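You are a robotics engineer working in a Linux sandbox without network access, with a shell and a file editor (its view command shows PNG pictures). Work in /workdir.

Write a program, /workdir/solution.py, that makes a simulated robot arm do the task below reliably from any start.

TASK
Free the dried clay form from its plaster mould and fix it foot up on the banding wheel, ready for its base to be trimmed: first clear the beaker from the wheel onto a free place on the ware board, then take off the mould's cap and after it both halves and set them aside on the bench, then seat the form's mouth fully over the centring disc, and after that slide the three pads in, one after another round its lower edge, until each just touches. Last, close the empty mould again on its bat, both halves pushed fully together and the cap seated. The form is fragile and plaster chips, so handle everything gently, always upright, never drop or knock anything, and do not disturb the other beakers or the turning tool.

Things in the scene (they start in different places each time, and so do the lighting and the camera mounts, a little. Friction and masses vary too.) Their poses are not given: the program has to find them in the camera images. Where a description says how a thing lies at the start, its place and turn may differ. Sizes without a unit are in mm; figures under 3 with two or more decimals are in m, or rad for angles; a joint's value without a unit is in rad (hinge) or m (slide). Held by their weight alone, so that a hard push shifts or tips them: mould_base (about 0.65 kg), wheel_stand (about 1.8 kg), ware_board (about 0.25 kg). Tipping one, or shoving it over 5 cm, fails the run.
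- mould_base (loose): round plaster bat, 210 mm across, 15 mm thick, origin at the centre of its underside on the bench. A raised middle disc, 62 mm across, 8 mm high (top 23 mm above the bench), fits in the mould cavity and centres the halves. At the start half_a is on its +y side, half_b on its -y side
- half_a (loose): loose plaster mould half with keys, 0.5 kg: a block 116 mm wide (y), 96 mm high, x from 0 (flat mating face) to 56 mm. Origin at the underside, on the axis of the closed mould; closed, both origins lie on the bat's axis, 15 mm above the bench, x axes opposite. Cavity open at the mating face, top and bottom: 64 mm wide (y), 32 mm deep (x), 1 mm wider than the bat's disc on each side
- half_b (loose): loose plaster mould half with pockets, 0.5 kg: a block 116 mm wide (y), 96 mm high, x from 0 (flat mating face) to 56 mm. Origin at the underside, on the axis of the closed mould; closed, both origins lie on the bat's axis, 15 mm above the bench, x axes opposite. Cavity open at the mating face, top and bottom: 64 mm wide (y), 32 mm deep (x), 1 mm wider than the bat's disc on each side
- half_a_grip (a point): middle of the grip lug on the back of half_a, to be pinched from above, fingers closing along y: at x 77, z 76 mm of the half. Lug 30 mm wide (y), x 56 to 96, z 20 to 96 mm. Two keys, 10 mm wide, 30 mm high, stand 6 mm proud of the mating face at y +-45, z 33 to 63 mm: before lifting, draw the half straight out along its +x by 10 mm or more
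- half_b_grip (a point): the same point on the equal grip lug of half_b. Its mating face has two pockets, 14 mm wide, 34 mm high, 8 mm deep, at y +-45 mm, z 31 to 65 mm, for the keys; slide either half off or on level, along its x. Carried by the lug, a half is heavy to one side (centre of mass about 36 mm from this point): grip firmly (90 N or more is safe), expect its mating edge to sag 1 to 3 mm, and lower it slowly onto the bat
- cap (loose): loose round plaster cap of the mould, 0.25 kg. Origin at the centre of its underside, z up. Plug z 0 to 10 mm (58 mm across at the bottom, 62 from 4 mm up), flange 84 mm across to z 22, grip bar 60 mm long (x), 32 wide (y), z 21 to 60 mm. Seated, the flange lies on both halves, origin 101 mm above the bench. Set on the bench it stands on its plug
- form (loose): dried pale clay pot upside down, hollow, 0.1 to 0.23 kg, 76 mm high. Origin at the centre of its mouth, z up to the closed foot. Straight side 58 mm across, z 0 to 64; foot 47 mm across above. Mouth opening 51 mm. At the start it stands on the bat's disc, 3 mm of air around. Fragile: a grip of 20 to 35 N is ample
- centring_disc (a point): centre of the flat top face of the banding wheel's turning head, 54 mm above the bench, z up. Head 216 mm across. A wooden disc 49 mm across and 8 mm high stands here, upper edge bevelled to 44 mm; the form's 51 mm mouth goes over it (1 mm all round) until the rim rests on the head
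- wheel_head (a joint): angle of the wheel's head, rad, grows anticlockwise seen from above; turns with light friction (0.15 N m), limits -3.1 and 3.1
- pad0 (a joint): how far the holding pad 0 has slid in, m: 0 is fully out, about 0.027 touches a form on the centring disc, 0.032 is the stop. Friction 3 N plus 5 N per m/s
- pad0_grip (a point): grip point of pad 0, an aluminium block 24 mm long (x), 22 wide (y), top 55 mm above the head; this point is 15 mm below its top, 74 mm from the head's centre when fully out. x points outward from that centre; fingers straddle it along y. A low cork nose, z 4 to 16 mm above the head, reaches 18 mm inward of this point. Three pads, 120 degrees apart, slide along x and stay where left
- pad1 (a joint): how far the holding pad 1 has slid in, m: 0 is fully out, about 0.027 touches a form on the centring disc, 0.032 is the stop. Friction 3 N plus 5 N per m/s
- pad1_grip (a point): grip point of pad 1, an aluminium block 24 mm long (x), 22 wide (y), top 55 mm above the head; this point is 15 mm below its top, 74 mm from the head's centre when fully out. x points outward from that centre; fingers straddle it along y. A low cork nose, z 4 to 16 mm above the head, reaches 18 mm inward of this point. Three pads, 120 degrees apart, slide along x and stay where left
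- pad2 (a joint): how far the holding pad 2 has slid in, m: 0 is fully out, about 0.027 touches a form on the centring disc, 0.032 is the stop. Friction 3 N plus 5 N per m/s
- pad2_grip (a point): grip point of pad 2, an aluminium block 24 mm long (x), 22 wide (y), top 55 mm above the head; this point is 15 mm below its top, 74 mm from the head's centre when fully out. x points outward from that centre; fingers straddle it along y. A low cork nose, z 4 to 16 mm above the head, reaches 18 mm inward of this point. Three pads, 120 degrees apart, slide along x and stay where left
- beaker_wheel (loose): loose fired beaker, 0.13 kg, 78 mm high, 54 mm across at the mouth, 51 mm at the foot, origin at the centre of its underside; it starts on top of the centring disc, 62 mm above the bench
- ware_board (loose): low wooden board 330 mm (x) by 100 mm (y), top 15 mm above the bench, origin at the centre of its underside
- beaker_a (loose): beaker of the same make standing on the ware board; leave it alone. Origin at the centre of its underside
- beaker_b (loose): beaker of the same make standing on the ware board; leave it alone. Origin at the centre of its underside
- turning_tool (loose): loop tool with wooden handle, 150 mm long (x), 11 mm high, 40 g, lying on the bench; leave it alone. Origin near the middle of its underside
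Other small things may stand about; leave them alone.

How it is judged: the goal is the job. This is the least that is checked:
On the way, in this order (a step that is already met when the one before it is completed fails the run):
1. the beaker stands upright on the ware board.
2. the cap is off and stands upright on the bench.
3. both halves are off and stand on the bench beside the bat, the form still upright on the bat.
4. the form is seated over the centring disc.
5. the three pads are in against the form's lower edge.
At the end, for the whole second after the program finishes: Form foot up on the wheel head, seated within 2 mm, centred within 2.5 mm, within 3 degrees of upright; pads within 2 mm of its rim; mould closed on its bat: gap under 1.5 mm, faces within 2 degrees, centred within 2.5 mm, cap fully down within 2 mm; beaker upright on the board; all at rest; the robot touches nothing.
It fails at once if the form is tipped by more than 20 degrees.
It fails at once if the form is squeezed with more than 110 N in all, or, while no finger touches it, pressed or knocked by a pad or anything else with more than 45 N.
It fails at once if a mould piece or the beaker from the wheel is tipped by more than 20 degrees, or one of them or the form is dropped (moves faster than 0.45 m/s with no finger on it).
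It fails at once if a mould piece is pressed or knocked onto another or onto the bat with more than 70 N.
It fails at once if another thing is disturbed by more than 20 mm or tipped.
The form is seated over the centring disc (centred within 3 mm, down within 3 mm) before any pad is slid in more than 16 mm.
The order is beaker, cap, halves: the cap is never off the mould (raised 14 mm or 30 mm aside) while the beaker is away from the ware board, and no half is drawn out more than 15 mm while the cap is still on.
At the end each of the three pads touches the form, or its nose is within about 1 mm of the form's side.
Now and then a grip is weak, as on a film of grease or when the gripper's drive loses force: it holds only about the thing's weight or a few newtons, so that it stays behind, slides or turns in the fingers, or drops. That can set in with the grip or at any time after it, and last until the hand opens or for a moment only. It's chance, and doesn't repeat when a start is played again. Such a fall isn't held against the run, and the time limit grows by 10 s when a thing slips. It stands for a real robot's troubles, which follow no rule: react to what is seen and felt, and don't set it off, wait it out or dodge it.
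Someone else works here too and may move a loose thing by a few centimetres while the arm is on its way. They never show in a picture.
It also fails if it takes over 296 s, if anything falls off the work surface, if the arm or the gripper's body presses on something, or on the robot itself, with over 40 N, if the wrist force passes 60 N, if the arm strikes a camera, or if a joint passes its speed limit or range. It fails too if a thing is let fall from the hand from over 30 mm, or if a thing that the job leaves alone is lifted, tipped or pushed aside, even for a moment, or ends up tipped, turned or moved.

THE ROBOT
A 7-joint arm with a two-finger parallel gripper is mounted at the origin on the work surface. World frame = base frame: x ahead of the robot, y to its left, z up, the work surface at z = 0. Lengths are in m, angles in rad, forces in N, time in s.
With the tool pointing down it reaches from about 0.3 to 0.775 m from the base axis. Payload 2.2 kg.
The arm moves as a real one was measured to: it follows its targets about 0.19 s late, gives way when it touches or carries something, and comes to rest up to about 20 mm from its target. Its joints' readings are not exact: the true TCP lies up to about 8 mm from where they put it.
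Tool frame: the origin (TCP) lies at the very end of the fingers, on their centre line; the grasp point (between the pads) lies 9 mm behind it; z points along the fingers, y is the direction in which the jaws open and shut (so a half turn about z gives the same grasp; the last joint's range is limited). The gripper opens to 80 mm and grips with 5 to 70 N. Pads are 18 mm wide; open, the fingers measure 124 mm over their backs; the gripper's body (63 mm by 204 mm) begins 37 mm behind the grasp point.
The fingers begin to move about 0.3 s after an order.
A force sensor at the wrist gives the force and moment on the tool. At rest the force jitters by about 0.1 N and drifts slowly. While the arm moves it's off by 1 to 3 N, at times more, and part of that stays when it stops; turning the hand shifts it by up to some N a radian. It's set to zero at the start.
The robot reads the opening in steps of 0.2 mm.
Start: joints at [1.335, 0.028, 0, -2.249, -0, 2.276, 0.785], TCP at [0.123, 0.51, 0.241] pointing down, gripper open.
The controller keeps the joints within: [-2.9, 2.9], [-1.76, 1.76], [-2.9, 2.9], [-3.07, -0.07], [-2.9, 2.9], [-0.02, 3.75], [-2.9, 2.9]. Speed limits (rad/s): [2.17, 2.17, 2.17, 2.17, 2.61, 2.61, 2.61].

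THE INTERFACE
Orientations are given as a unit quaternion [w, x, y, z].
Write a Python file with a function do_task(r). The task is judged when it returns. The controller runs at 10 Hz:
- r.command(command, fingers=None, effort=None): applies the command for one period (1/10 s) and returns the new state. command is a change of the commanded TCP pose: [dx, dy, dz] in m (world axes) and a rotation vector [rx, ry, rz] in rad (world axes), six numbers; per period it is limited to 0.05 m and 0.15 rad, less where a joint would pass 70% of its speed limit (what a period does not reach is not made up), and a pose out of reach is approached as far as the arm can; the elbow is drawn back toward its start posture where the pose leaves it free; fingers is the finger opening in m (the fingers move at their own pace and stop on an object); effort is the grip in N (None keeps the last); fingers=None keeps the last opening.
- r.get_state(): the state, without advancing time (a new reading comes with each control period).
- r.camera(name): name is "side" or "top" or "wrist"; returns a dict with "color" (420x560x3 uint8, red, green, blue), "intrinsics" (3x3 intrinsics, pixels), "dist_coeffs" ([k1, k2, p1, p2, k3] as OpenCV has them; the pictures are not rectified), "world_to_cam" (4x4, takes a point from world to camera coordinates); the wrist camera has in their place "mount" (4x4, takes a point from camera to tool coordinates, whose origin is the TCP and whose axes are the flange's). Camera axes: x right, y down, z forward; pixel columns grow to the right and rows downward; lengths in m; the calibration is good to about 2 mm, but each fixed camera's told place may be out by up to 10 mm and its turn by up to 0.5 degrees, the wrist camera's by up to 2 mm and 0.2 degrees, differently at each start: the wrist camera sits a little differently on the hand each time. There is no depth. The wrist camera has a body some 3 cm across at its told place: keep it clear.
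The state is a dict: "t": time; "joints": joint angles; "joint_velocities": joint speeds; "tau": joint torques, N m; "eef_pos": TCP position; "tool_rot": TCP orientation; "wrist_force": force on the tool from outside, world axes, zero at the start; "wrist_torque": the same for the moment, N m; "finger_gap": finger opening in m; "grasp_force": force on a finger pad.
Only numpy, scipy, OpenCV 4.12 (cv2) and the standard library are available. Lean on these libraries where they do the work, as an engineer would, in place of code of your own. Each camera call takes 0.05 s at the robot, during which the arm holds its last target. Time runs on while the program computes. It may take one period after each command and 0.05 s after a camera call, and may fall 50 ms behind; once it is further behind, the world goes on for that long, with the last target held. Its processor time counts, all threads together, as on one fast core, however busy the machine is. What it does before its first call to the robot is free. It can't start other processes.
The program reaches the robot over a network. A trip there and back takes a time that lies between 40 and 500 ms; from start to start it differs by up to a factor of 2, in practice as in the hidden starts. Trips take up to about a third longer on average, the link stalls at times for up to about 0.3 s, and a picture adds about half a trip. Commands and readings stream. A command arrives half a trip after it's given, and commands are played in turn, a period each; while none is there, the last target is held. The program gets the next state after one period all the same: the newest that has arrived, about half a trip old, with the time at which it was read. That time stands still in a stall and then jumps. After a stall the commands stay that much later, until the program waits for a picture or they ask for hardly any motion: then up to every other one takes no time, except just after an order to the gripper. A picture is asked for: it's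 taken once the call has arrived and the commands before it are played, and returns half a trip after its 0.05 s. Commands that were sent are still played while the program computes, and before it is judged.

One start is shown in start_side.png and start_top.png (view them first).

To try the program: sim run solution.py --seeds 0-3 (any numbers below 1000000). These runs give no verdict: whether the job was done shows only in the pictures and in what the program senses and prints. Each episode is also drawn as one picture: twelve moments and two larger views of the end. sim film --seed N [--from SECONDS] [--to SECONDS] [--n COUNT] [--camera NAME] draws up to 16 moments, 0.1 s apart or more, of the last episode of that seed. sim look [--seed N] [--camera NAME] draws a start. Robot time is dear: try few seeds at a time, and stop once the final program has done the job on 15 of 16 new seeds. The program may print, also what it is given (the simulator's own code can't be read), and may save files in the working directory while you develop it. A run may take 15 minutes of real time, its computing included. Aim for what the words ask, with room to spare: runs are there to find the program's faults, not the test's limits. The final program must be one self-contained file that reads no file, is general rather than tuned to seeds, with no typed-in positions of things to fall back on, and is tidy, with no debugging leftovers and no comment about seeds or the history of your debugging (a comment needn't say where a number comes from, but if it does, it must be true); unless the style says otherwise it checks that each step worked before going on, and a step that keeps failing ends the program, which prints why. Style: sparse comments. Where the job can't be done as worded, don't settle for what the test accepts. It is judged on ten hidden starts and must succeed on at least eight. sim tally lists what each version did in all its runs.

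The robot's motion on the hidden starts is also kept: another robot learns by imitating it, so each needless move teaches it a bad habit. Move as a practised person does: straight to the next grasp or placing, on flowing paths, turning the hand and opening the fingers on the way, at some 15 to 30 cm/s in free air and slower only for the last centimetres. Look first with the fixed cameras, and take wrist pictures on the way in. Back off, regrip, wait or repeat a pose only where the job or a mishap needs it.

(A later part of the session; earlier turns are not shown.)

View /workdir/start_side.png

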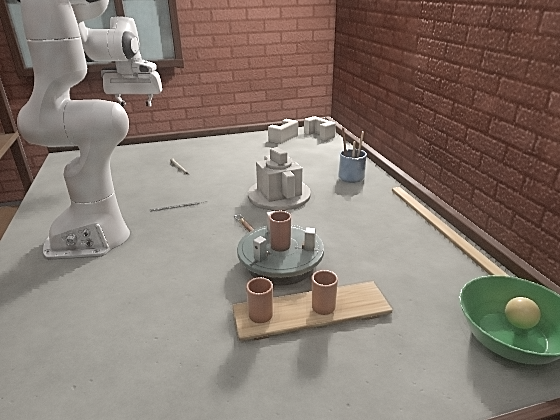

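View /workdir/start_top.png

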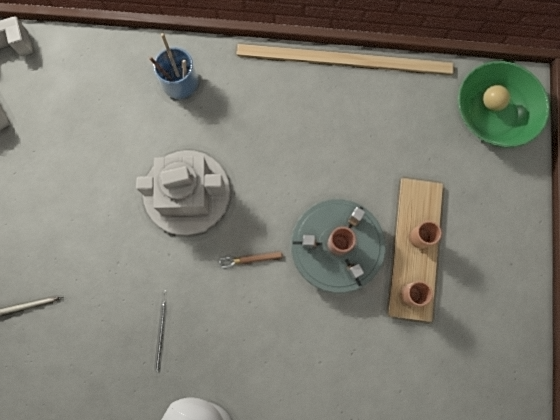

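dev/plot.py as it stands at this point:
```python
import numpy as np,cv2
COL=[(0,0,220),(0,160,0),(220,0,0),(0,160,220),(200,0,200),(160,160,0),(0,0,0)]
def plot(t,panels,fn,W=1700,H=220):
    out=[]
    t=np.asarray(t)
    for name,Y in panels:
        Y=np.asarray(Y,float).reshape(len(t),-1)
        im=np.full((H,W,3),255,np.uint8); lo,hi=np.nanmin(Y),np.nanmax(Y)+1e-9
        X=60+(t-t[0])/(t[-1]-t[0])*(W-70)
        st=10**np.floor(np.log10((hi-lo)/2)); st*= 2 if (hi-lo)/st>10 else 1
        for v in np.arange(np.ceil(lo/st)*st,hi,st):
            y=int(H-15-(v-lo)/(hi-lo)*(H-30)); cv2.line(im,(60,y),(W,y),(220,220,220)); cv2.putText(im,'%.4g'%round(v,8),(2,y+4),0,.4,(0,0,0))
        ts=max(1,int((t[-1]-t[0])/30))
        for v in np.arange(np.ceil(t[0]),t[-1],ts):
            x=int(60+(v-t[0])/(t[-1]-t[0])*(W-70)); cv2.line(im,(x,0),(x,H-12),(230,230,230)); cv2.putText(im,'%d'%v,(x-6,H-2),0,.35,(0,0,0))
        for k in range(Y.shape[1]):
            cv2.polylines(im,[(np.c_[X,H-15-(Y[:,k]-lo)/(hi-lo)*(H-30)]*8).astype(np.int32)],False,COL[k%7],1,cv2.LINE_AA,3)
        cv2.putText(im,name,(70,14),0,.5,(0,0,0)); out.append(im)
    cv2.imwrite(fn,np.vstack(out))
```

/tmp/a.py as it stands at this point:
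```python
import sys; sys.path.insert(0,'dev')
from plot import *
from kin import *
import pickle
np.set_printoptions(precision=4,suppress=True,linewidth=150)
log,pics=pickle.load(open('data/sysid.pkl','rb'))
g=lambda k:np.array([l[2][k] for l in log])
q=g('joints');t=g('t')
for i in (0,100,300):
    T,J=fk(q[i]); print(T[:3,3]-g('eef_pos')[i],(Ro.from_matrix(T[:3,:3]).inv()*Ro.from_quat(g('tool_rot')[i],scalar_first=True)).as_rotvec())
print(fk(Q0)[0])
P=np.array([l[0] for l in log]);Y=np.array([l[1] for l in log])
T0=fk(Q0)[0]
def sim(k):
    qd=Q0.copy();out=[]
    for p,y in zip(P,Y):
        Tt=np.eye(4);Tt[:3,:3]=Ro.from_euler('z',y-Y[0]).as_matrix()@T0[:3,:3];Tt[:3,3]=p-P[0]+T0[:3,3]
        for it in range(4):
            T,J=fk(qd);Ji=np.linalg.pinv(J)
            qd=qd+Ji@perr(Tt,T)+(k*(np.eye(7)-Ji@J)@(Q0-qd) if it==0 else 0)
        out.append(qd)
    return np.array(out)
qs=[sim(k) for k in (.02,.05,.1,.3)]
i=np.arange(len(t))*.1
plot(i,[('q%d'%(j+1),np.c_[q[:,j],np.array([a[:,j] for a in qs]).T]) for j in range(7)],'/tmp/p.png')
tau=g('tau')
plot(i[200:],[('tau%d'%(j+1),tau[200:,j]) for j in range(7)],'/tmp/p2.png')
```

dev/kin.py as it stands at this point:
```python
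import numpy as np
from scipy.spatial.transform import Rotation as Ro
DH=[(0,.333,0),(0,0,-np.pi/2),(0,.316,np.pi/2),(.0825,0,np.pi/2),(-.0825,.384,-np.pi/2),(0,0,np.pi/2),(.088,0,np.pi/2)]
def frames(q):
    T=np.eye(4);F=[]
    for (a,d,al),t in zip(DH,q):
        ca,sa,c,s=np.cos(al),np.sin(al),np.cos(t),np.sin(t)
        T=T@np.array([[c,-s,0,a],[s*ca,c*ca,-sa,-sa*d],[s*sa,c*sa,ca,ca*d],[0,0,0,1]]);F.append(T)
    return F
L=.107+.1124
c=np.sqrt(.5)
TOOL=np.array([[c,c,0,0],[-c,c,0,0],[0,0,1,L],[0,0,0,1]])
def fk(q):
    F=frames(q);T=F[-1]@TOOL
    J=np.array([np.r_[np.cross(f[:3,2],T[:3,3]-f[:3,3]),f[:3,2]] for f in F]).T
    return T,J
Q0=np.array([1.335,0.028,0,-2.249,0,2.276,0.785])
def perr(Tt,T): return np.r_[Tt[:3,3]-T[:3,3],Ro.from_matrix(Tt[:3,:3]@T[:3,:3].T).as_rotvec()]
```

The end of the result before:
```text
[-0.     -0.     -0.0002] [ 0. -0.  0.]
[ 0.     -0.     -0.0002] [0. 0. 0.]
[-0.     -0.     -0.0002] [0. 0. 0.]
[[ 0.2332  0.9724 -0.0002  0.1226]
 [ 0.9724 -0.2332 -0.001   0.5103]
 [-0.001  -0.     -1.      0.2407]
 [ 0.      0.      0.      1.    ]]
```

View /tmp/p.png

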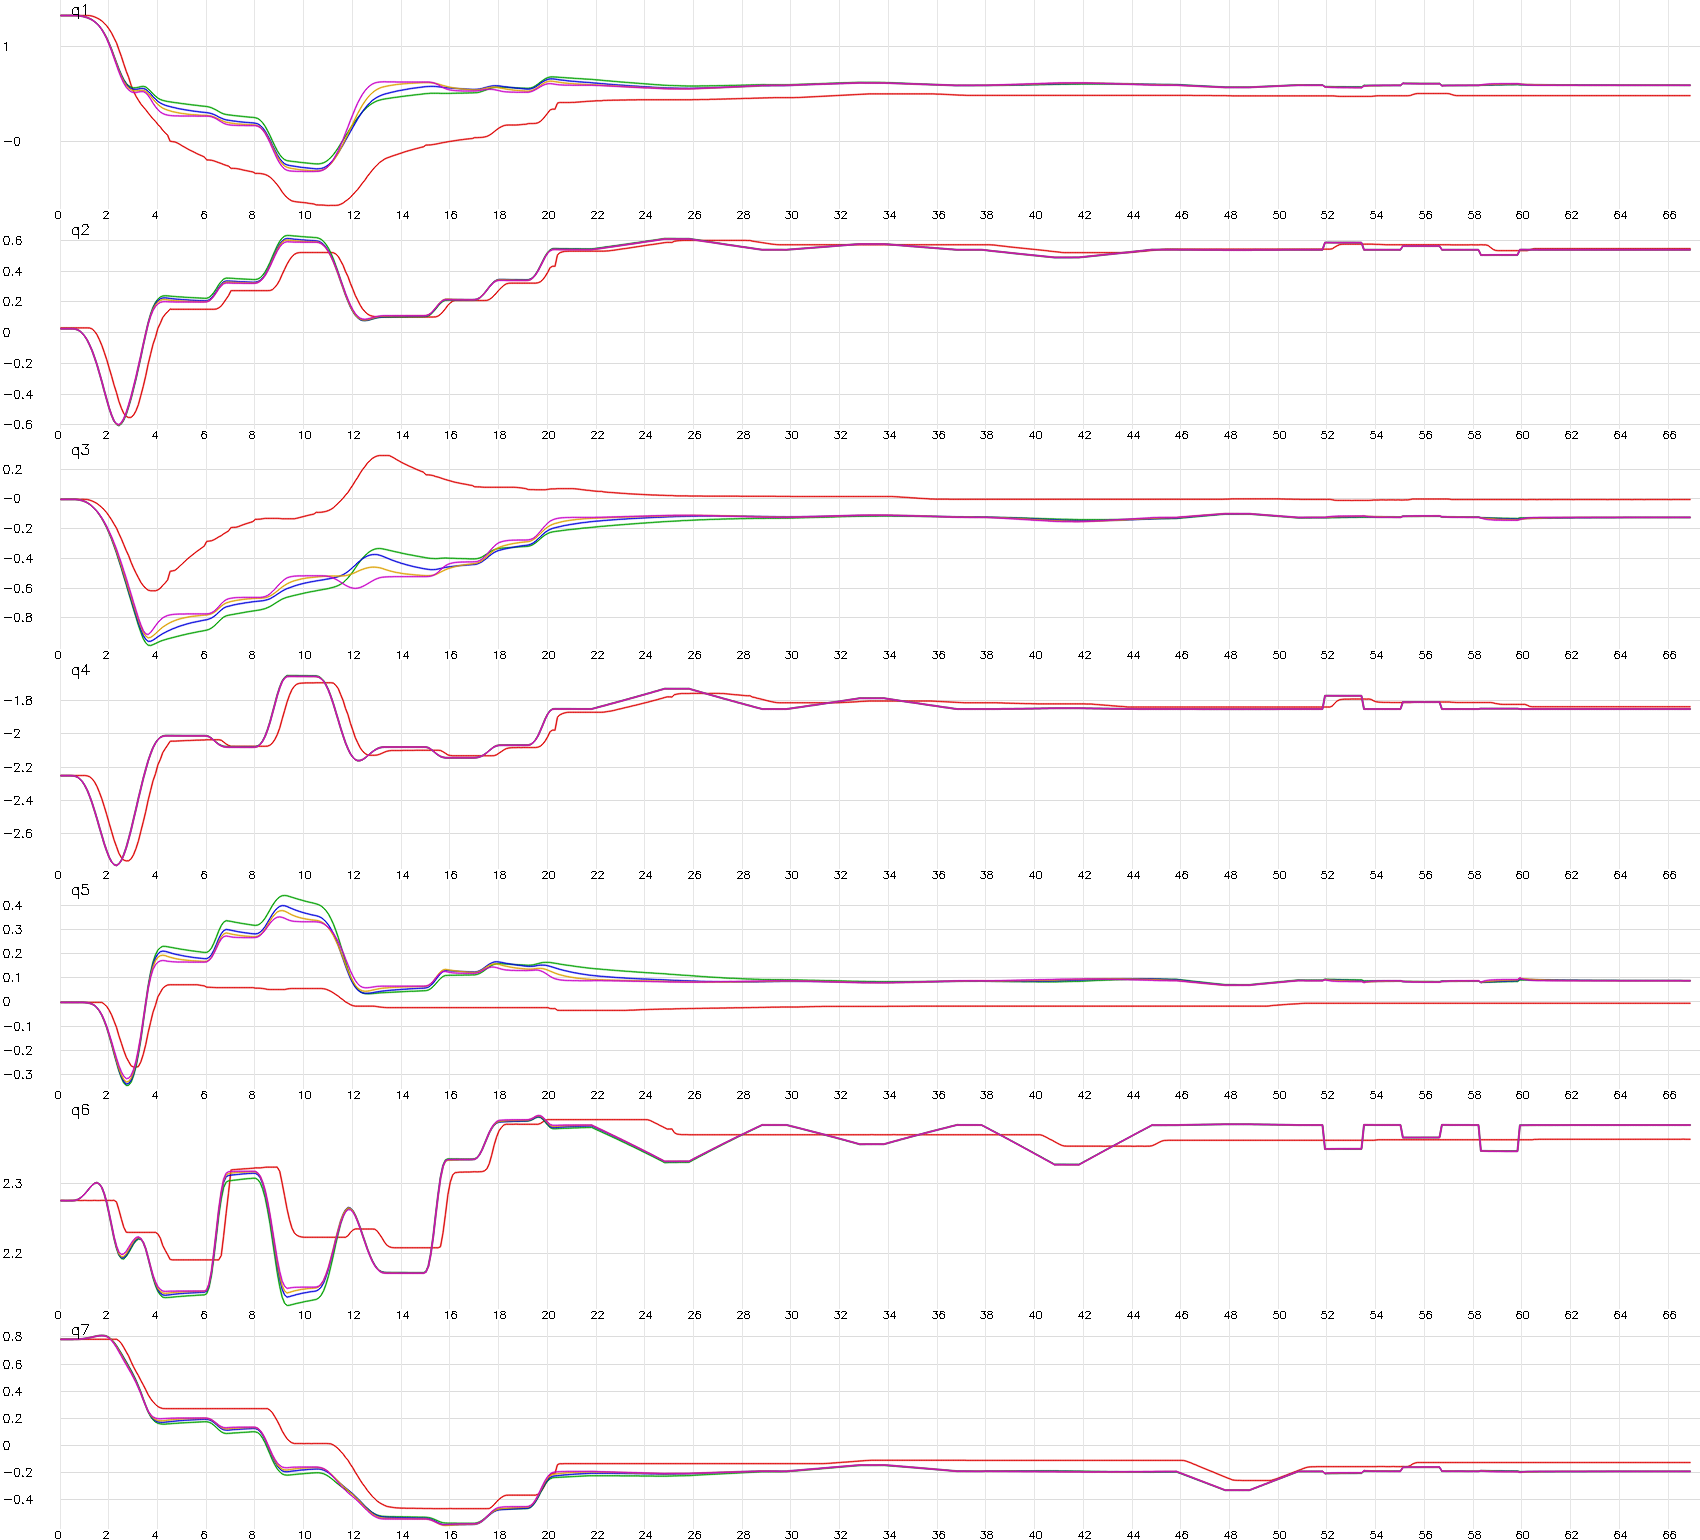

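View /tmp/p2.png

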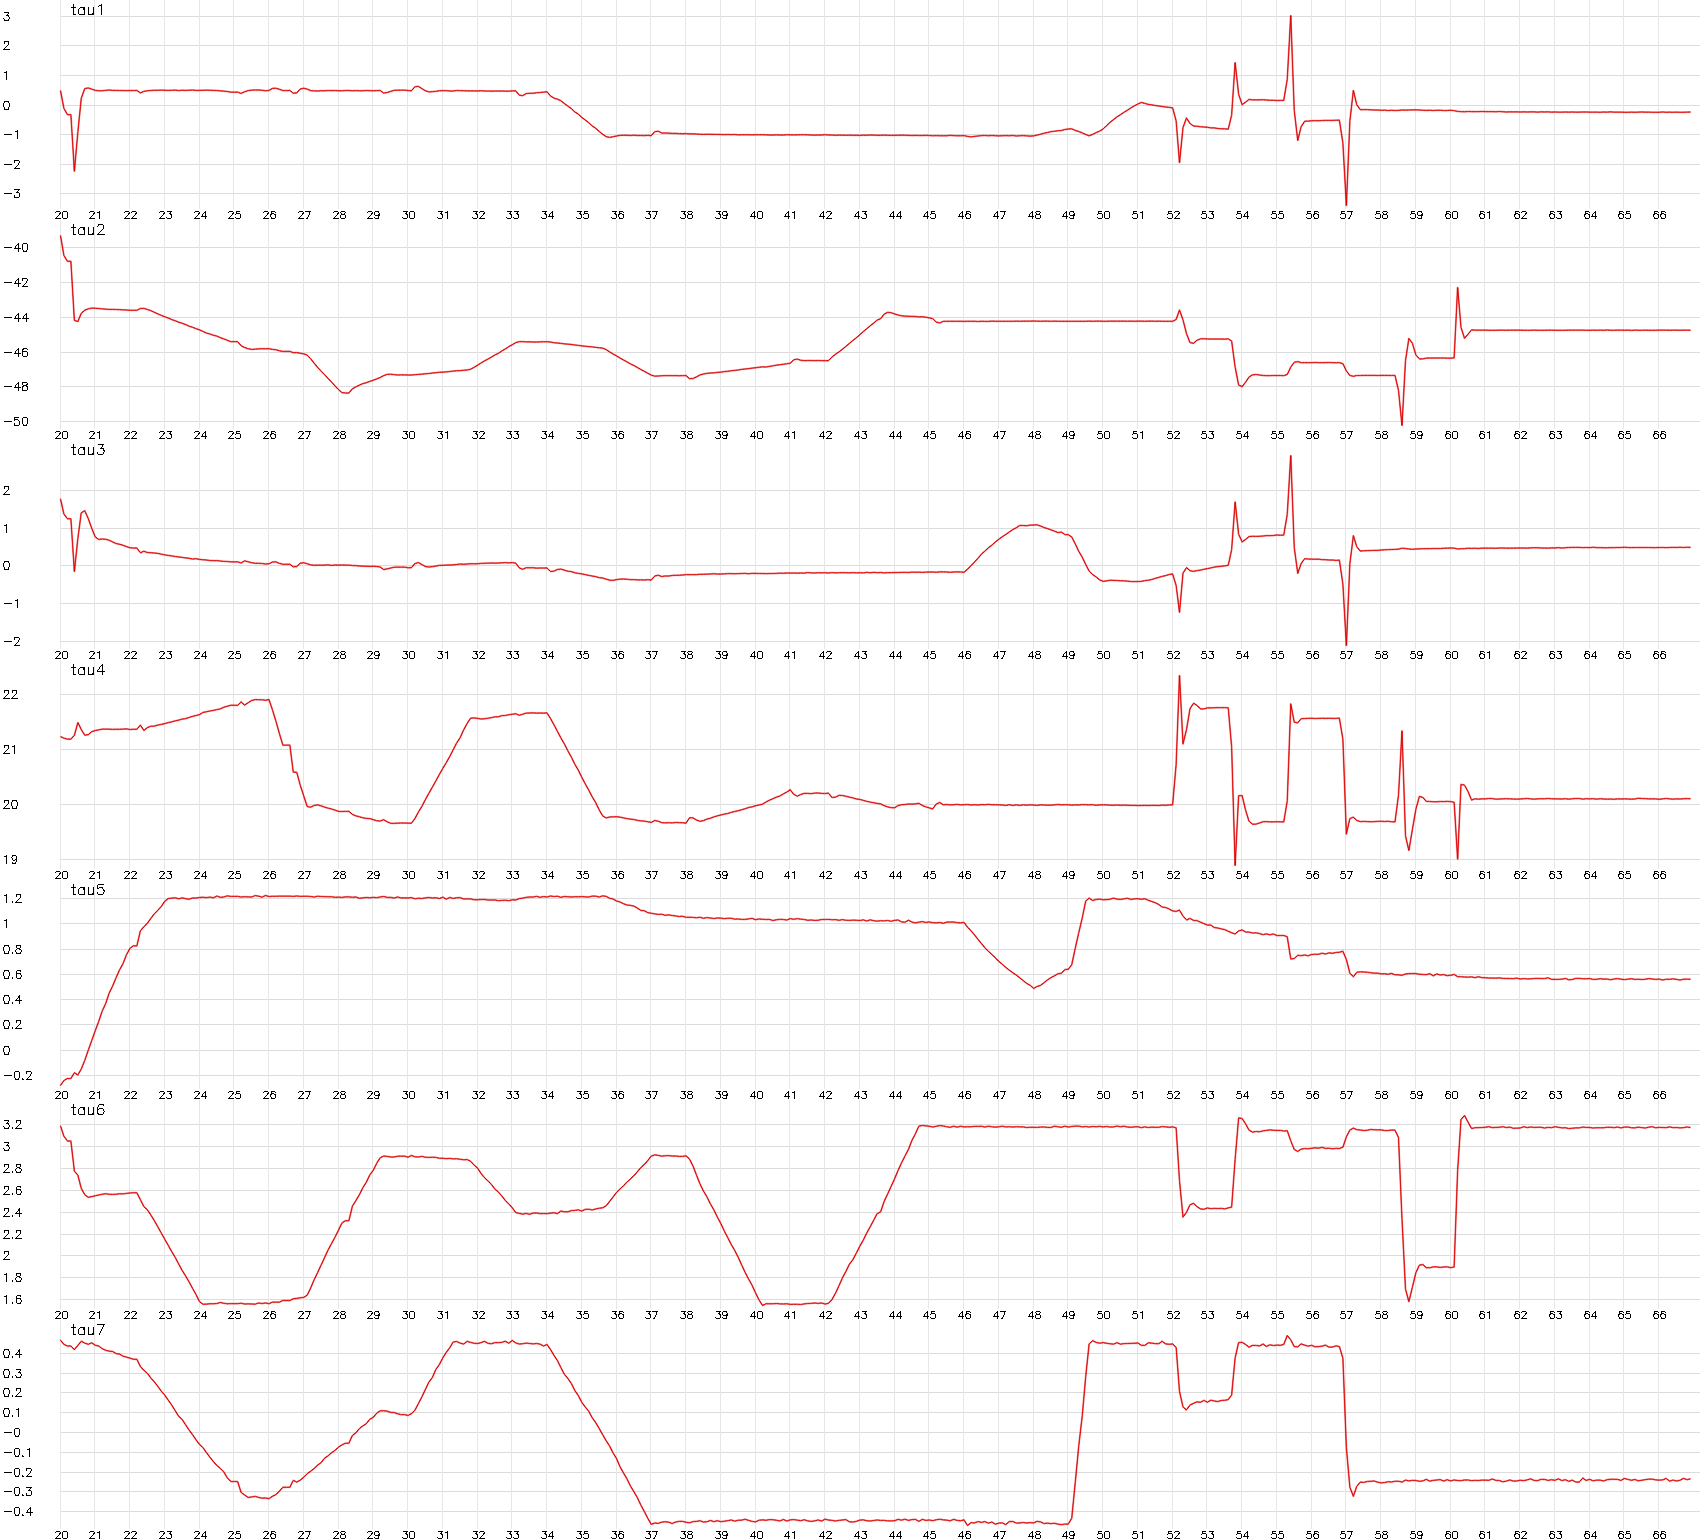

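```bash
cd /workdir; sed -i 's/L=.107+.1124/L=.107+.1122/' dev/kin.py; cat >> dev/kin.py <<'E'
MASS=[4.970684,.646926,3.228604,3.587895,1.225946,1.666555,.735522]
COM=np.array([[.003875,.002081,-.04762],[-.003141,-.02872,.003495],[.027518,.039252,-.066502],[-.05317,.104419,.027454],[-.011953,.041065,-.038437],[.060149,-.014117,-.010517],[.010517,-.004252,.061597]])
def bodies(q):
    F=frames(q)
    B=[(i,MASS[i],(F[i]@np.r_[COM[i],1])[:3]) for i in range(7)]
    T=F[-1]@TOOL
    B.append((6,.73,(T@[-.01,0,.03-.1122,1])[:3])); B.append((6,.03,(T@[0,0,.0584-.1122,1])[:3]))
    return F,B
def grav(q):
    F,B=bodies(q);g=np.zeros(7)
    for k,m,p in B:
        for j in range(k+1): g[j]+=np.cross(F[j][:3,2],p-F[j][:3,3])[2]*m*9.81
    return g
def inertia(q):
    F,B=bodies(q);M=np.eye(7)*.1
    for k,m,p in B:
        Jv=np.zeros((3,7));Jw=np.zeros((3,7))
        for j in range(k+1): Jv[:,j]=np.cross(F[j][:3,2],p-F[j][:3,3]);Jw[:,j]=F[j][:3,2]
        M+=m*Jv.T@Jv+m*.005*Jw.T@Jw
    return M
E
cat > /tmp/a.py <<'E'
import sys; sys.path.insert(0,'dev')
from plot import *
from kin import *
import pickle
from scipy.optimize import least_squares
np.set_printoptions(precision=4,suppress=True,linewidth=150)
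log,pics=pickle.load(open('data/sysid.pkl','rb'))
g=lambda k:np.array([l[2][k] for l in log])
q=g('joints');t=g('t');v=g('joint_velocities')
u=g('tau')-np.array([grav(x) for x in q])
i=np.arange(len(t))*.1
plot(i,[('u%d'%(j+1),np.c_[np.clip(u[:,j],-2.5,2.5),np.clip(v[:,j]*30,-1,1)]) for j in range(7)],'/tmp/p2.png')
P=np.array([l[0] for l in log]);Y=np.array([l[1] for l in log])
T0=fk(Q0)[0]
Tt=[]
for p,y in zip(P,Y):
    T=np.eye(4);T[:3,:3]=Ro.from_euler('z',y-Y[0]).as_matrix()@T0[:3,:3];T[:3,3]=p-P[0]+T0[:3,3];Tt.append(T)
# rest samples: command constant for last 6
idx=[k for k in range(7,len(t)) if np.ptp(P[k-6:k+1],axis=0).max()<1e-9 and np.ptp(Y[k-6:k+1])<1e-9]
Js={k:fk(q[k]) for k in idx}
def res(x):
    r=[]
    for k in idx[::2]:
        T,J=Js[k]
        K=np.diag(x[:7])+J.T@np.diag([x[7]]*3+[x[8]]*3)@J
        D=x[16]*K
        e=J@np.linalg.solve(K,u[k]-x[9:16]+D@v[k])-perr(Tt[k],T)+np.r_[x[17:20],0,0,0]
        r.append(e*[1e3,1e3,1e3,300,300,300])
    return np.concatenate(r+[x[9:16]*.3])
x0=np.r_[40,30,50,25,35,25,10,400,15,np.zeros(7),.1,0,0,0]
s=least_squares(res,x0,x_scale=np.maximum(abs(x0),.01),loss='soft_l1',f_scale=.2);print(s.x,np.std(s.fun),np.median(abs(s.fun)))
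E
python3 /tmp/a.py
```

View /tmp/p2.png

```text
[ 53.7076  38.2173  52.5692  24.4977  45.6454  25.0277  12.4234 361.2461  12.1683   0.4368   0.0476   0.0488  -0.3598   0.1915  -0.0237  -0.0952
   0.1223  -0.0009   0.0007  -0.0007] 0.5324080894924281 0.17298846653293057
```

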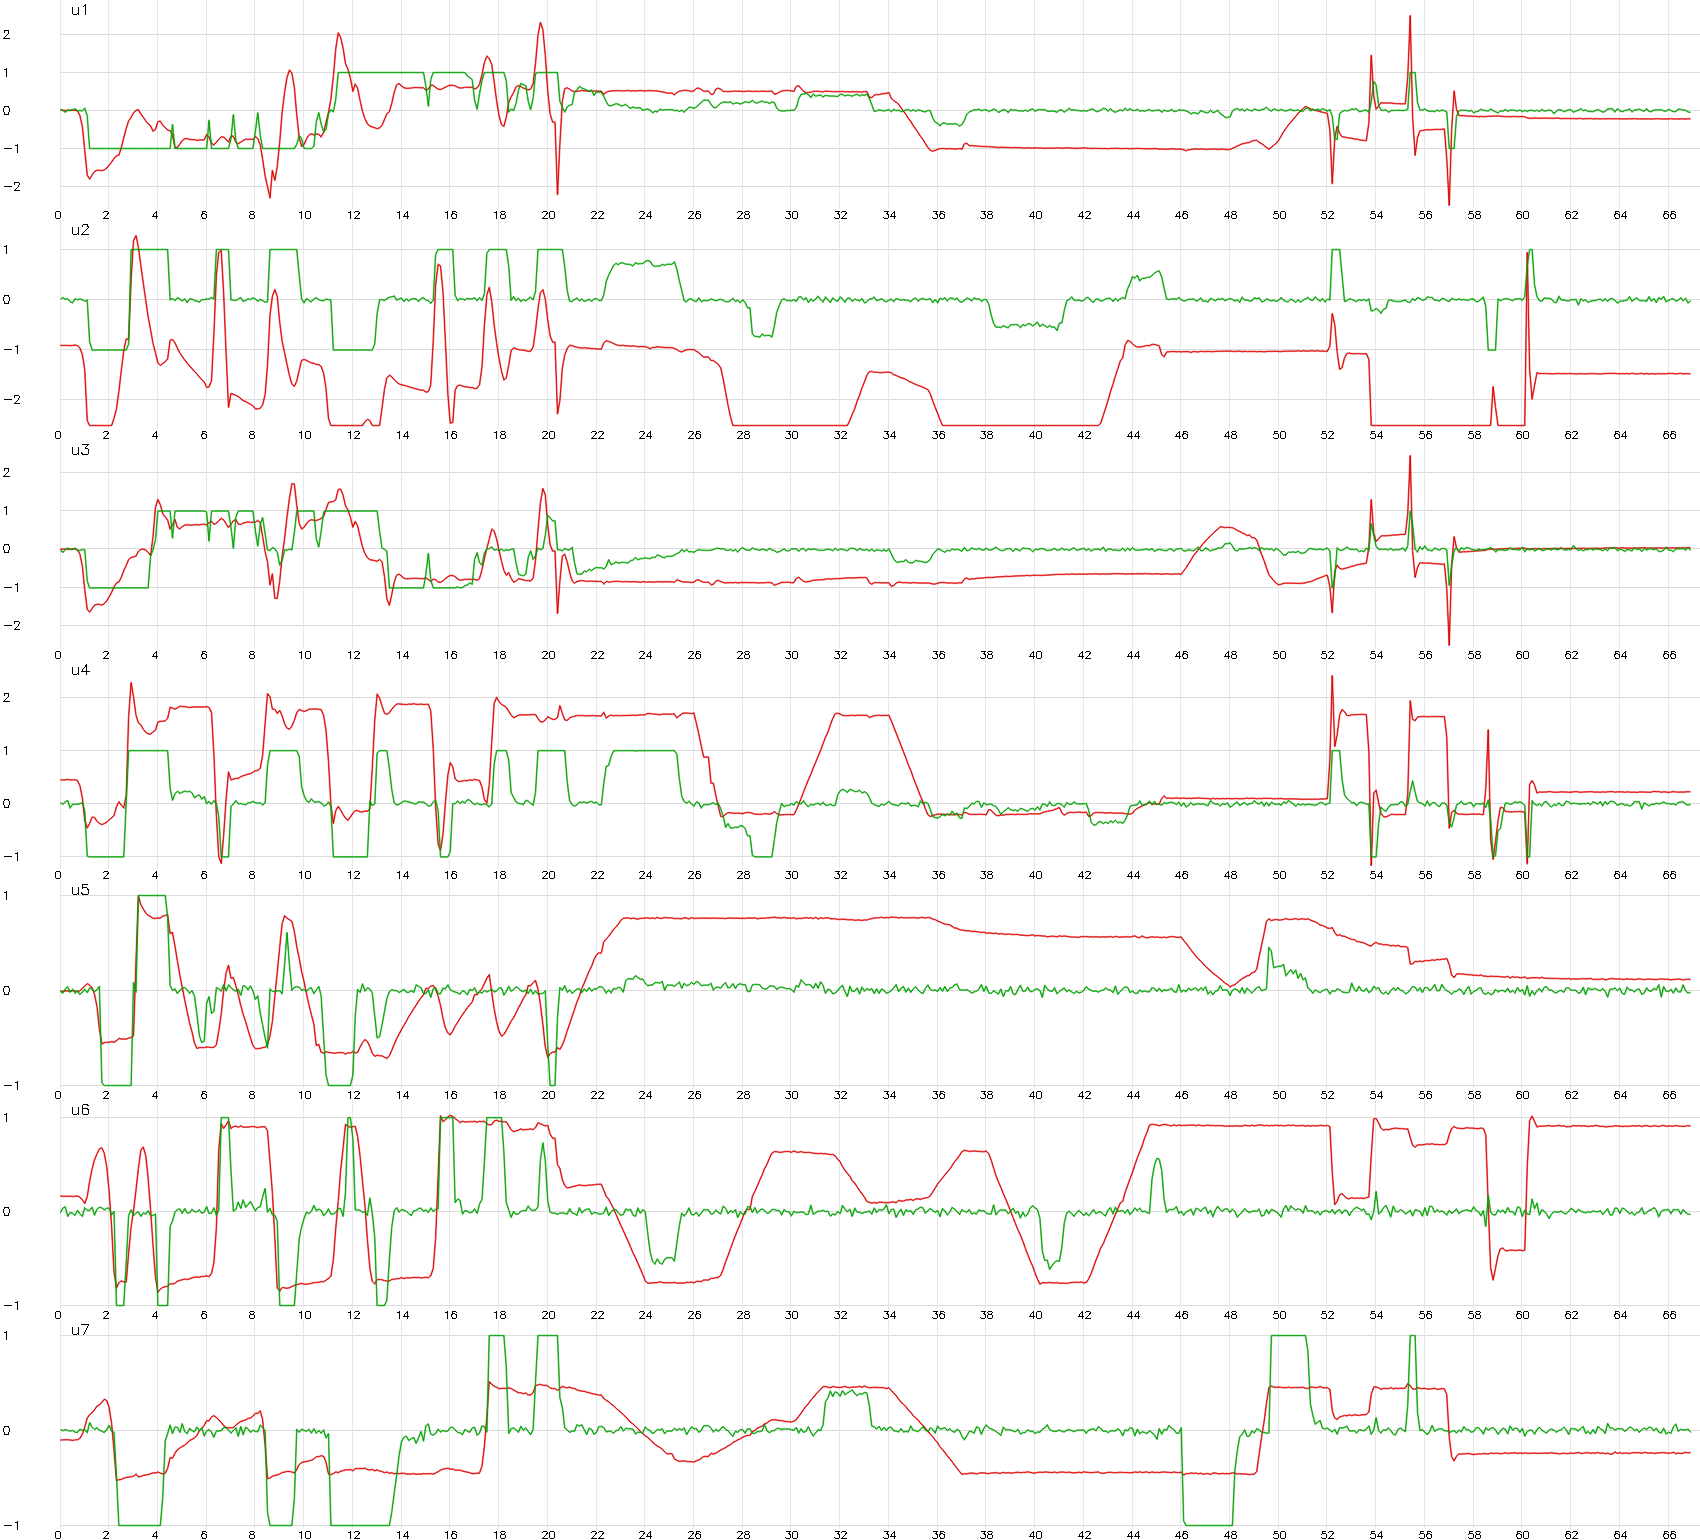

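```bash
cd /workdir; cat > /tmp/b.py <<'E'
exec(open('/tmp/a.py').read().split('def res')[0])
def shift(T,J,d):
    J=J.copy(); J[:3]+=np.cross(J[3:].T,T[:3,2]*d).T; return J
def res(x):
    r=[]
    for k in idx[::2]:
        T,J=Js[k];Jf=shift(T,J,x[20])
        K=np.diag(x[:7])+Jf.T@np.diag([x[7]]*3+[x[8]]*3)@Jf
        D=np.diag([4,6,5,5,3,2,1])*x[16]+Jf.T@np.diag([37]*3+[2]*3)@Jf
        dq=np.linalg.solve(K,u[k]-x[9:16]+D@v[k]-J[2]*x[21])
        e=perr(fk(q[k]+dq)[0],Tt[k])+np.r_[x[17:20],0,0,0]
        r.append(e*[1e3,1e3,1e3,300,300,300])
    return np.concatenate(r+[x[9:16]*.3])
x0=np.r_[40,30,50,25,35,25,10,400,15,np.zeros(7),1,0,0,0,-.1,0]
s=least_squares(res,x0,x_scale=np.maximum(abs(x0),.01),loss='soft_l1',f_scale=.2,max_nfev=25);print(s.x,np.std(s.fun),np.median(abs(s.fun)))
r=s.fun[:-7].reshape(-1,6)
for k,a in list(zip(idx[::2],r))[::3]: print(k,a)
E
python3 /tmp/b.py
```

```text
[ 38.2825  29.6768  49.9179  25.2692  35.7252  25.0383  10.0835 399.4334  14.9138  -0.0247  -0.1173  -0.0055  -0.0673   0.0557   0.0411  -0.1042
   1.0758  -0.0001  -0.0002  -0.0005  -0.1122  -0.1343] 0.08434304815499369 0.05045893909354845
50 [-0.095   0.0764  0.3171 -0.1362 -0.1082 -0.1882]
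56 [-0.0388  0.0658  0.2671 -0.148  -0.1278  0.0593]
77 [-0.0749 -0.1269  0.0687 -0.1108 -0.0422 -0.1433]
103 [ 0.2156  0.0763  0.3353 -0.0597 -0.1562  0.1191]
144 [0.019  0.011  0.0134 0.0314 0.1675 0.0123]
165 [ 0.0651 -0.037   0.0151 -0.0037  0.119   0.1177]
188 [-0.0241 -0.0397 -0.1117  0.0115  0.129   0.0388]
211 [-0.2445  0.1218 -0.192  -0.0481  0.079   0.1856]
217 [-0.0105  0.1013 -0.1044  0.0624 -0.0138 -0.0372]
258 [-0.029   0.2269 -0.0459 -0.0233 -0.0773  0.0982]
334 [-0.0021 -0.1    -0.2011 -0.0873 -0.0297 -0.0375]
375 [-0.0464  0.0515 -0.1191 -0.0519  0.0055  0.0822]
416 [-0.0597  0.186   0.0716 -0.0247 -0.047   0.1683]
457 [ 0.1596 -0.1255 -0.0591 -0.0143 -0.0799 -0.1259]
488 [-0.0183  0.0351  0.0505  0.0705  0.0887  0.1115]
525 [-0.0948  0.021  -0.066   0.0104  0.0271 -0.0002]
531 [-0.0137  0.1555  0.0627  0.0896 -0.0371 -0.0336]
543 [-0.054  -0.0427 -0.1446 -0.0379  0.059   0.0117]
549 [-0.0091 -0.0302  0.052   0.0513  0.0192 -0.0158]
561 [ 0.0288 -0.0113 -0.1518  0.0327  0.0347  0.098 ]
573 [-0.041   0.2091  0.0421  0.0325 -0.0326  0.2485]
579 [ 0.028  -0.0054 -0.0082 -0.0192 -0.0018  0.0923]
591 [-0.0636  0.0298  0.0287 -0.0018  0.0144  0.0349]
597 [-0.0183  0.0585  0.0083 -0.0439  0.0313 -0.0617]
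609 [ 0.0525 -0.013  -0.0621  0.0237  0.0209 -0.0605]
615 [ 0.0465 -0.0081 -0.1475 -0.001  -0.003   0.1065]
621 [ 0.0538  0.0731  0.057   0.098  -0.0638  0.0329]
627 [ 0.0633 -0.0298  0.1363  0.0454 -0.0169 -0.0765]
633 [-0.0039 -0.2017 -0.0353 -0.0149  0.078  -0.1213]
639 [ 0.0027  0.0003  0.116   0.0391 -0.0611  0.0191]
645 [ 0.0719 -0.2197 -0.02   -0.015  -0.0074 -0.1471]
651 [-0.0058  0.0409  0.0419  0.0476 -0.034  -0.0331]
657 [ 0.072  -0.0971  0.0029 -0.0391 -0.0514  0.0115]
663 [-0.0097 -0.0145  0.0381  0.0785 -0.0267 -0.0318]
669 [ 0.0538 -0.141   0.0273 -0.0359 -0.0031 -0.071 ]
```

```bash
cd /workdir; cat >> dev/kin.py <<'E'
KQ=np.array([40,30,50,25,35,25,10.]);DQ=np.array([4,6,5,5,3,2,1.]);KX=np.array([400.]*3+[15]*3);DX=np.array([37.]*3+[2]*3)
def gains(T,J):
    Jf=J.copy(); Jf[:3]+=np.cross(J[3:].T,-T[:3,2]*.1122).T
    return np.diag(KQ)+Jf.T*KX@Jf,np.diag(DQ)+Jf.T*DX@Jf
E
cat > /tmp/b.py <<'E'
exec(open('/tmp/a.py').read().split('# rest')[0])
qd=[]
for k in range(len(t)):
    T,J=fk(q[k]);K,D=gains(T,J); qd.append(q[k]+np.linalg.solve(K,u[k]+D@v[k]))
qd=np.array(qd)
xd=np.array([fk(a)[0][:3,3] for a in qd])
for k in list(range(515,526))+list(range(531,540))+list(range(548,556))+list(range(15,32)): print(k,round(t[k],3),(P[k]-P[0]+T0[:3,3])*1e3,xd[k]*1e3,g('eef_pos')[k]*1e3)
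def sim(k,mode):
    a=Q0.copy();out=[]
    for T_ in Tt:
        for it in range(3):
            T,J=fk(a);Ji=np.linalg.pinv(J);N=np.eye(7)-Ji@J
            z=np.zeros(7)
            if it==0:
                if mode==0: z=k*N[:,2]*-a[2]
                else: z=k*N[:,2]/N[2,2]*-a[2]
            a=a+Ji@perr(T_,T)+z
        out.append(a)
    return np.array(out)
qs=[sim(.1,0),sim(.05,1),sim(.04,1)]
plot(i[2:350],[('q%d'%(j+1),np.c_[qd[2:350,j],np.array([a[:348,j] for a in qs]).T]) for j in (0,2,4)],'/tmp/p.png',H=400)
E
python3 /tmp/b.py
```

View /tmp/p.png

```text
515 53.525 [569.6007 300.271  119.8503] [569.2581 300.1175 120.1057] [568.6639 299.5298 118.2823]
516 53.617 [569.6007 300.271  119.8503] [569.297  300.2161 120.2238] [568.6711 299.5506 118.2893]
517 53.725 [569.6007 300.271  119.8503] [569.3729 300.2298 120.3212] [568.6572 299.5469 118.2578]
518 53.825 [569.6007 300.271  119.8503] [569.3358 300.2365 120.2336] [568.653  299.5446 118.2703]
519 53.925 [589.6007 300.271  119.8503] [569.2939 300.2718 120.3453] [568.6427 299.5809 118.2572]
520 54.025 [589.6007 300.271  119.8503] [569.3495 300.2216 120.2404] [568.6453 299.5508 118.2646]
521 54.125 [589.6007 300.271  119.8503] [572.6951 300.3651 120.2888] [568.672  299.5109 118.2463]
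522 54.225 [589.6007 300.271  119.8503] [589.5148 299.8434 120.5684] [570.9007 299.136  118.6659]
523 54.325 [589.6007 300.271  119.8503] [588.9231 300.0346 120.3759] [577.598  298.796  119.4261]
524 54.417 [589.6007 300.271  119.8503] [588.9432 300.1895 120.3902] [581.7542 298.4172 118.768 ]
525 54.525 [589.6007 300.271  119.8503] [589.181  300.2517 120.3205] [583.713  298.3976 117.3022]
531 55.125 [589.6007 300.271  119.8503] [589.3481 300.4328 120.388 ] [584.7246 298.9079 116.6161]
532 55.217 [589.6007 300.271  119.8503] [589.2703 300.4291 120.3248] [584.7165 298.8977 116.5946]
533 55.325 [589.6007 300.271  119.8503] [589.4748 300.2209 120.3419] [584.7274 298.894  116.6146]
534 55.417 [589.6007 300.271  119.8503] [589.468  300.2454 120.3575] [584.7282 298.8786 116.5932]
535 55.525 [569.6007 300.271  119.8503] [589.4248 300.218  120.2981] [584.7294 298.8823 116.5753]
536 55.625 [569.6007 300.271  119.8503] [589.2608 300.3796 120.2781] [584.698  298.8659 116.5721]
537 55.725 [569.6007 300.271  119.8503] [586.0922 300.1696 120.2663] [584.7411 298.8452 116.6064]
538 55.825 [569.6007 300.271  119.8503] [569.0393 300.3919 119.9018] [583.5419 299.0328 115.7556]
539 55.925 [569.6007 300.271  119.8503] [569.3798 300.2302 120.1842] [579.2125 299.5414 112.8145]
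548 56.825 [569.6007 300.271  119.8503] [569.3089 300.2098 120.3307] [575.0283 300.5324 111.2574]
549 56.925 [569.6007 300.271  119.8503] [569.3263 300.1944 120.3215] [575.0463 300.5093 111.2507]
550 57.025 [569.6007 300.271  119.8503] [569.4429 300.2395 120.4158] [575.0724 300.487  111.2696]
551 57.125 [569.6007 320.271  119.8503] [569.3641 300.2551 120.3165] [575.0401 300.4832 111.2185]
552 57.225 [569.6007 320.271  119.8503] [569.2043 300.1106 120.1931] [574.9983 300.549  111.2275]
553 57.325 [569.6007 320.271  119.8503] [569.5853 303.1219 120.3245] [575.024  300.5254 111.2301]
554 57.425 [569.6007 320.271  119.8503] [569.1356 320.5686 120.4371] [573.5369 303.5286 111.3203]
555 57.525 [569.6007 320.271  119.8503] [569.0983 320.4159 120.1555] [570.162  311.1386 111.877 ]
15 1.542 [174.8531 408.925  244.6672] [152.333  454.0811 243.3013] [143.8905 480.8082 233.2103]
16 1.642 [187.3434 384.6994 245.5796] [161.9533 436.0343 244.0478] [152.7156 466.2263 234.2385]
17 1.742 [201.0825 358.0519 246.5832] [172.8501 415.2755 244.8157] [162.8062 448.6532 235.5223]
18 1.842 [215.9629 329.1906 247.6702] [185.1429 391.8274 245.7022] [174.7352 428.0971 236.9052]
19 1.942 [231.8581 298.3612 248.8313] [198.6051 365.888  246.5677] [188.3408 404.6688 238.2392]
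20 2.042 [248.6244 265.8422 250.056 ] [213.2798 337.675  247.7001] [203.4223 378.7054 239.5565]
21 2.142 [266.1043 231.939  251.3329] [228.7483 307.3656 248.7083] [219.7528 350.3689 240.863 ]
22 2.242 [284.1293 196.9787 252.6496] [245.3732 275.5265 250.032 ] [237.0753 319.9222 242.1351]
23 2.333 [302.5223 161.3046 253.9932] [261.1531 244.8595 251.1981] [253.3573 290.1814 243.3149]
24 2.442 [321.1007 125.271  255.3503] [280.2704 207.4018 252.527 ] [272.2839 252.4576 244.8994]
25 2.542 [339.6791  89.2374 256.7074] [298.4823 172.1297 253.9234] [289.8402 216.1299 246.9112]
26 2.642 [358.0721  53.5633 258.0509] [316.7289 136.1435 255.1398] [307.3373 178.9412 249.1682]
27 2.742 [376.097   18.603  259.3676] [335.5465 100.4176 257.0139] [324.483  141.6091 251.4133]
28 2.825 [393.577  -15.3002 260.6445] [350.6191  70.5365 257.8977] [337.0814 110.6439 251.9545]
29 2.942 [410.3433 -47.8192 261.8693] [371.8163  29.1176 259.8041] [352.2416  68.3527 253.0332]
30 3.042 [426.2384 -78.6486 263.0304] [389.033   -5.2452 261.0379] [365.3864  33.8731 256.3111]
31 3.142 [ 441.1189 -107.5099  264.1173] [405.5045 -38.3708 262.4603] [379.4083  -0.0408 260.1684]
```

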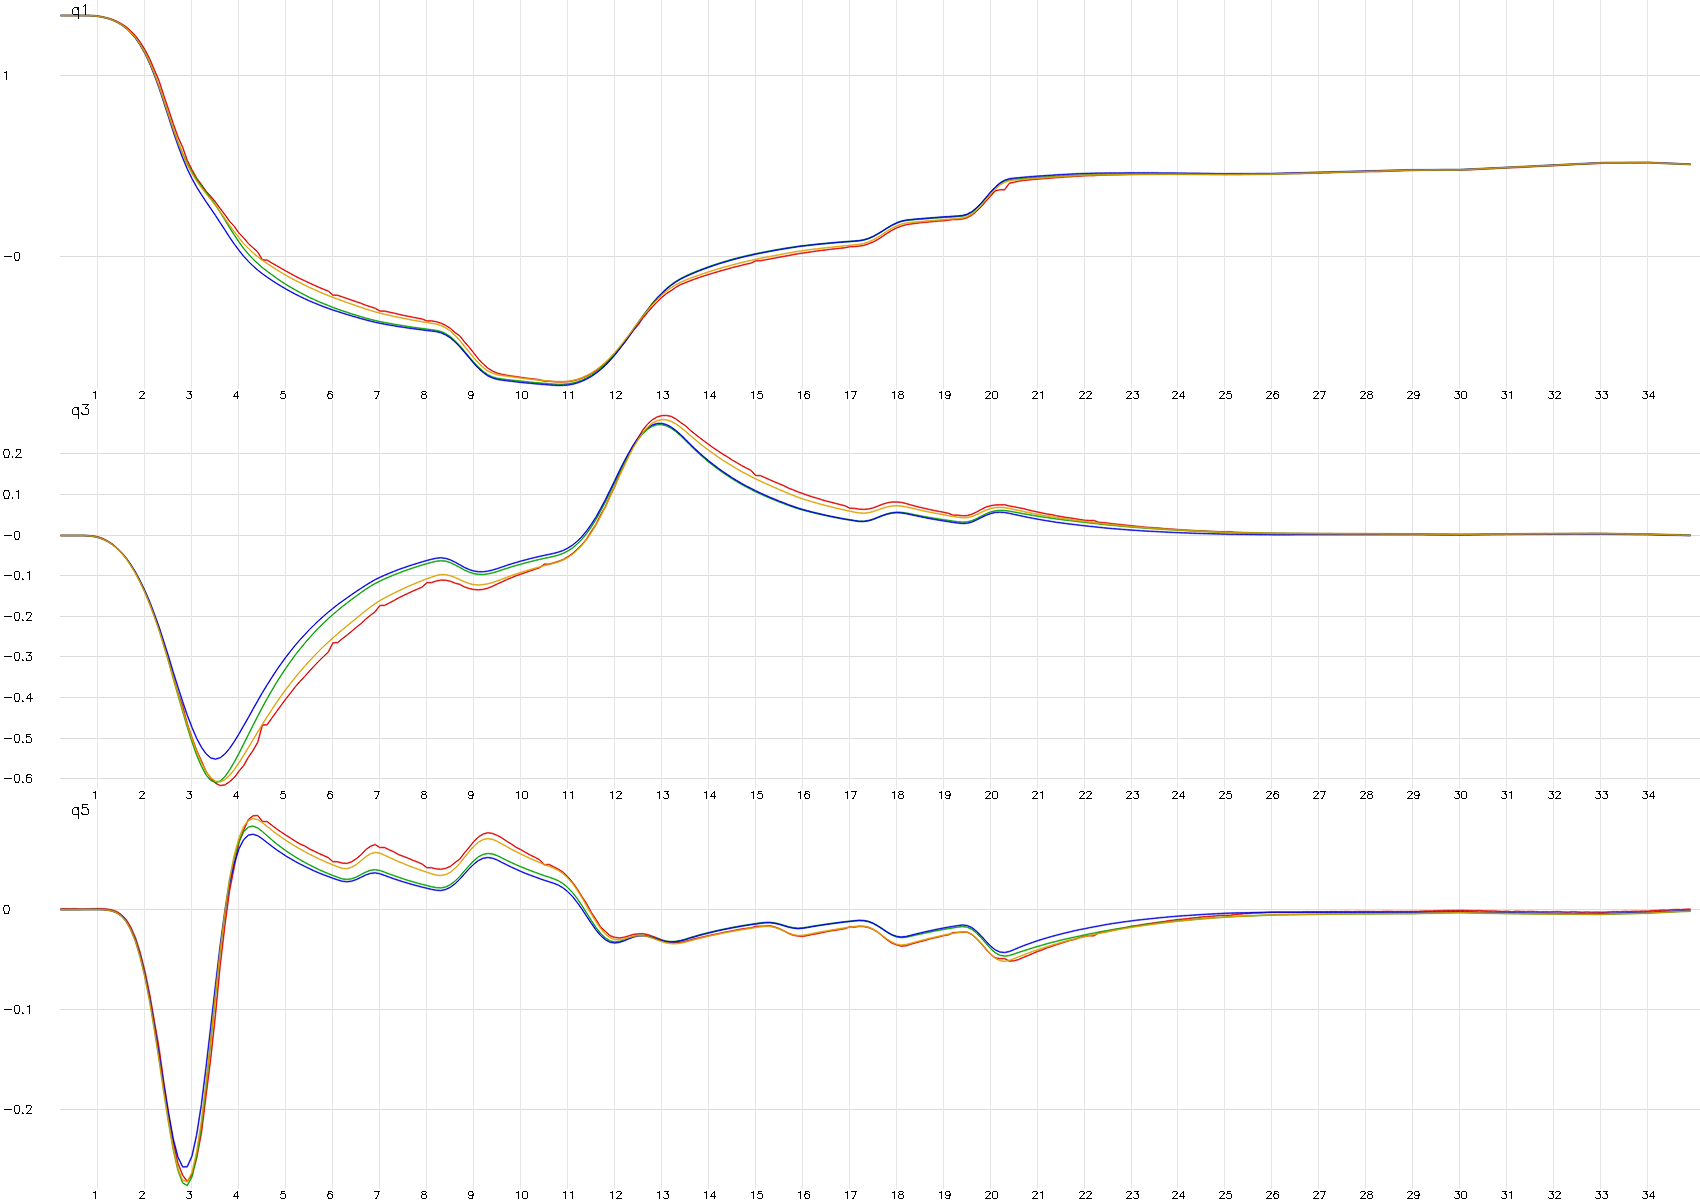

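```bash
cd /workdir; cat > /tmp/c.py <<'E'
exec(open('/tmp/a.py').read().split('# rest')[0])
qd=[];Jz=[];Ms=[]
for k in range(len(t)):
    T,J=fk(q[k]);K,D=gains(T,J); qd.append(q[k]+np.linalg.solve(K,u[k]+D@v[k]));Jz.append(J[2]);Ms.append(inertia(q[k]))
qd=np.array(qd);Jz=np.array(Jz)
def sim(w,n=260):
    a=Q0.copy();out=[]
    for T_ in Tt[:n]:
        for it in range(2):
            T,J=fk(a);Ji=np.linalg.pinv(J);N=np.eye(7)-Ji@J
            a=a+Ji@perr(T_,T)+(N@(w*(Q0-a)) if it==0 else 0)
        out.append(a)
    return np.array(out)
bad=set(sum([[p[3]+j for j in range(3)] for p in pics],[]))|set(range(200,206))
ks=np.array([k for k in range(4,260) if k not in bad])
def res(w):
    s=sim(w); return (qd[ks]-(.85*s[ks-3]+.15*s[ks-2]))[:,[0,2,4]].ravel()
s=least_squares(res,np.array([0,0,.08,0,0,0,0.])+1e-3,loss='soft_l1',f_scale=.002,max_nfev=12);print(s.x,np.std(s.fun))
w=np.zeros(7)
for k in (.07,.075,.08): w[2]=k; print(k,np.std(res(w)))
ok=np.r_[False,(abs(np.diff(t)[:-1]-.1)<.03)&(abs(np.diff(t)[1:]-.1)<.03),False]
acc=np.zeros_like(v);acc[1:-1]=(v[2:]-v[:-2])/np.maximum(t[2:]-t[:-2],.1)[:,None]
Ma=np.einsum('kij,kj->ki',np.array(Ms),acc)
pan=[]
for j in range(7):
    m=ok&(abs(v[:,j])>.008)&(abs(Ma[:,j])<.4)&(abs(acc[:,j])<.8)
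    A=np.c_[np.ones(len(t)),np.sign(v[:,j]),v[:,j],Jz[:,j] if j in(1,3,5) else 0*t,q[:,j]-Q0[j]][m];y=(u[:,j]-Ma[:,j])[m]
    x=np.linalg.lstsq(A,y,rcond=None)[0];print(j+1,m.sum(),x,np.std(A@x-y))
E
python3 /tmp/c.py
```

```text
[-0.0007  0.0111  0.078   0.      0.0163  0.0014 -0.0028] 0.010681401271973782
0.07 0.026867787445821877
0.075 0.019306300692021005
0.08 0.014280692325110714
1 146 [-0.3934  0.7465 -0.6049  0.     -0.1813] 0.08695774506263647
2 119 [ 0.0587  1.2835 -0.377   3.4053 -0.1014] 0.06916201826014792
3 129 [-0.0692  0.7658 -1.0063  0.     -0.107 ] 0.07643056451258909
4 154 [ 0.008   0.9557 -0.0976  1.5014  0.2338] 0.10276794213534836
5 57 [ 0.0904  0.712  -0.0693  0.     -0.1177] 0.05211225529214
6 67 [-0.3008  0.8542  0.1453  4.2741  0.1496] 0.029554094380039753
7 134 [-0.0388  0.4593 -0.0771  0.     -0.0402] 0.02472056147982934
```

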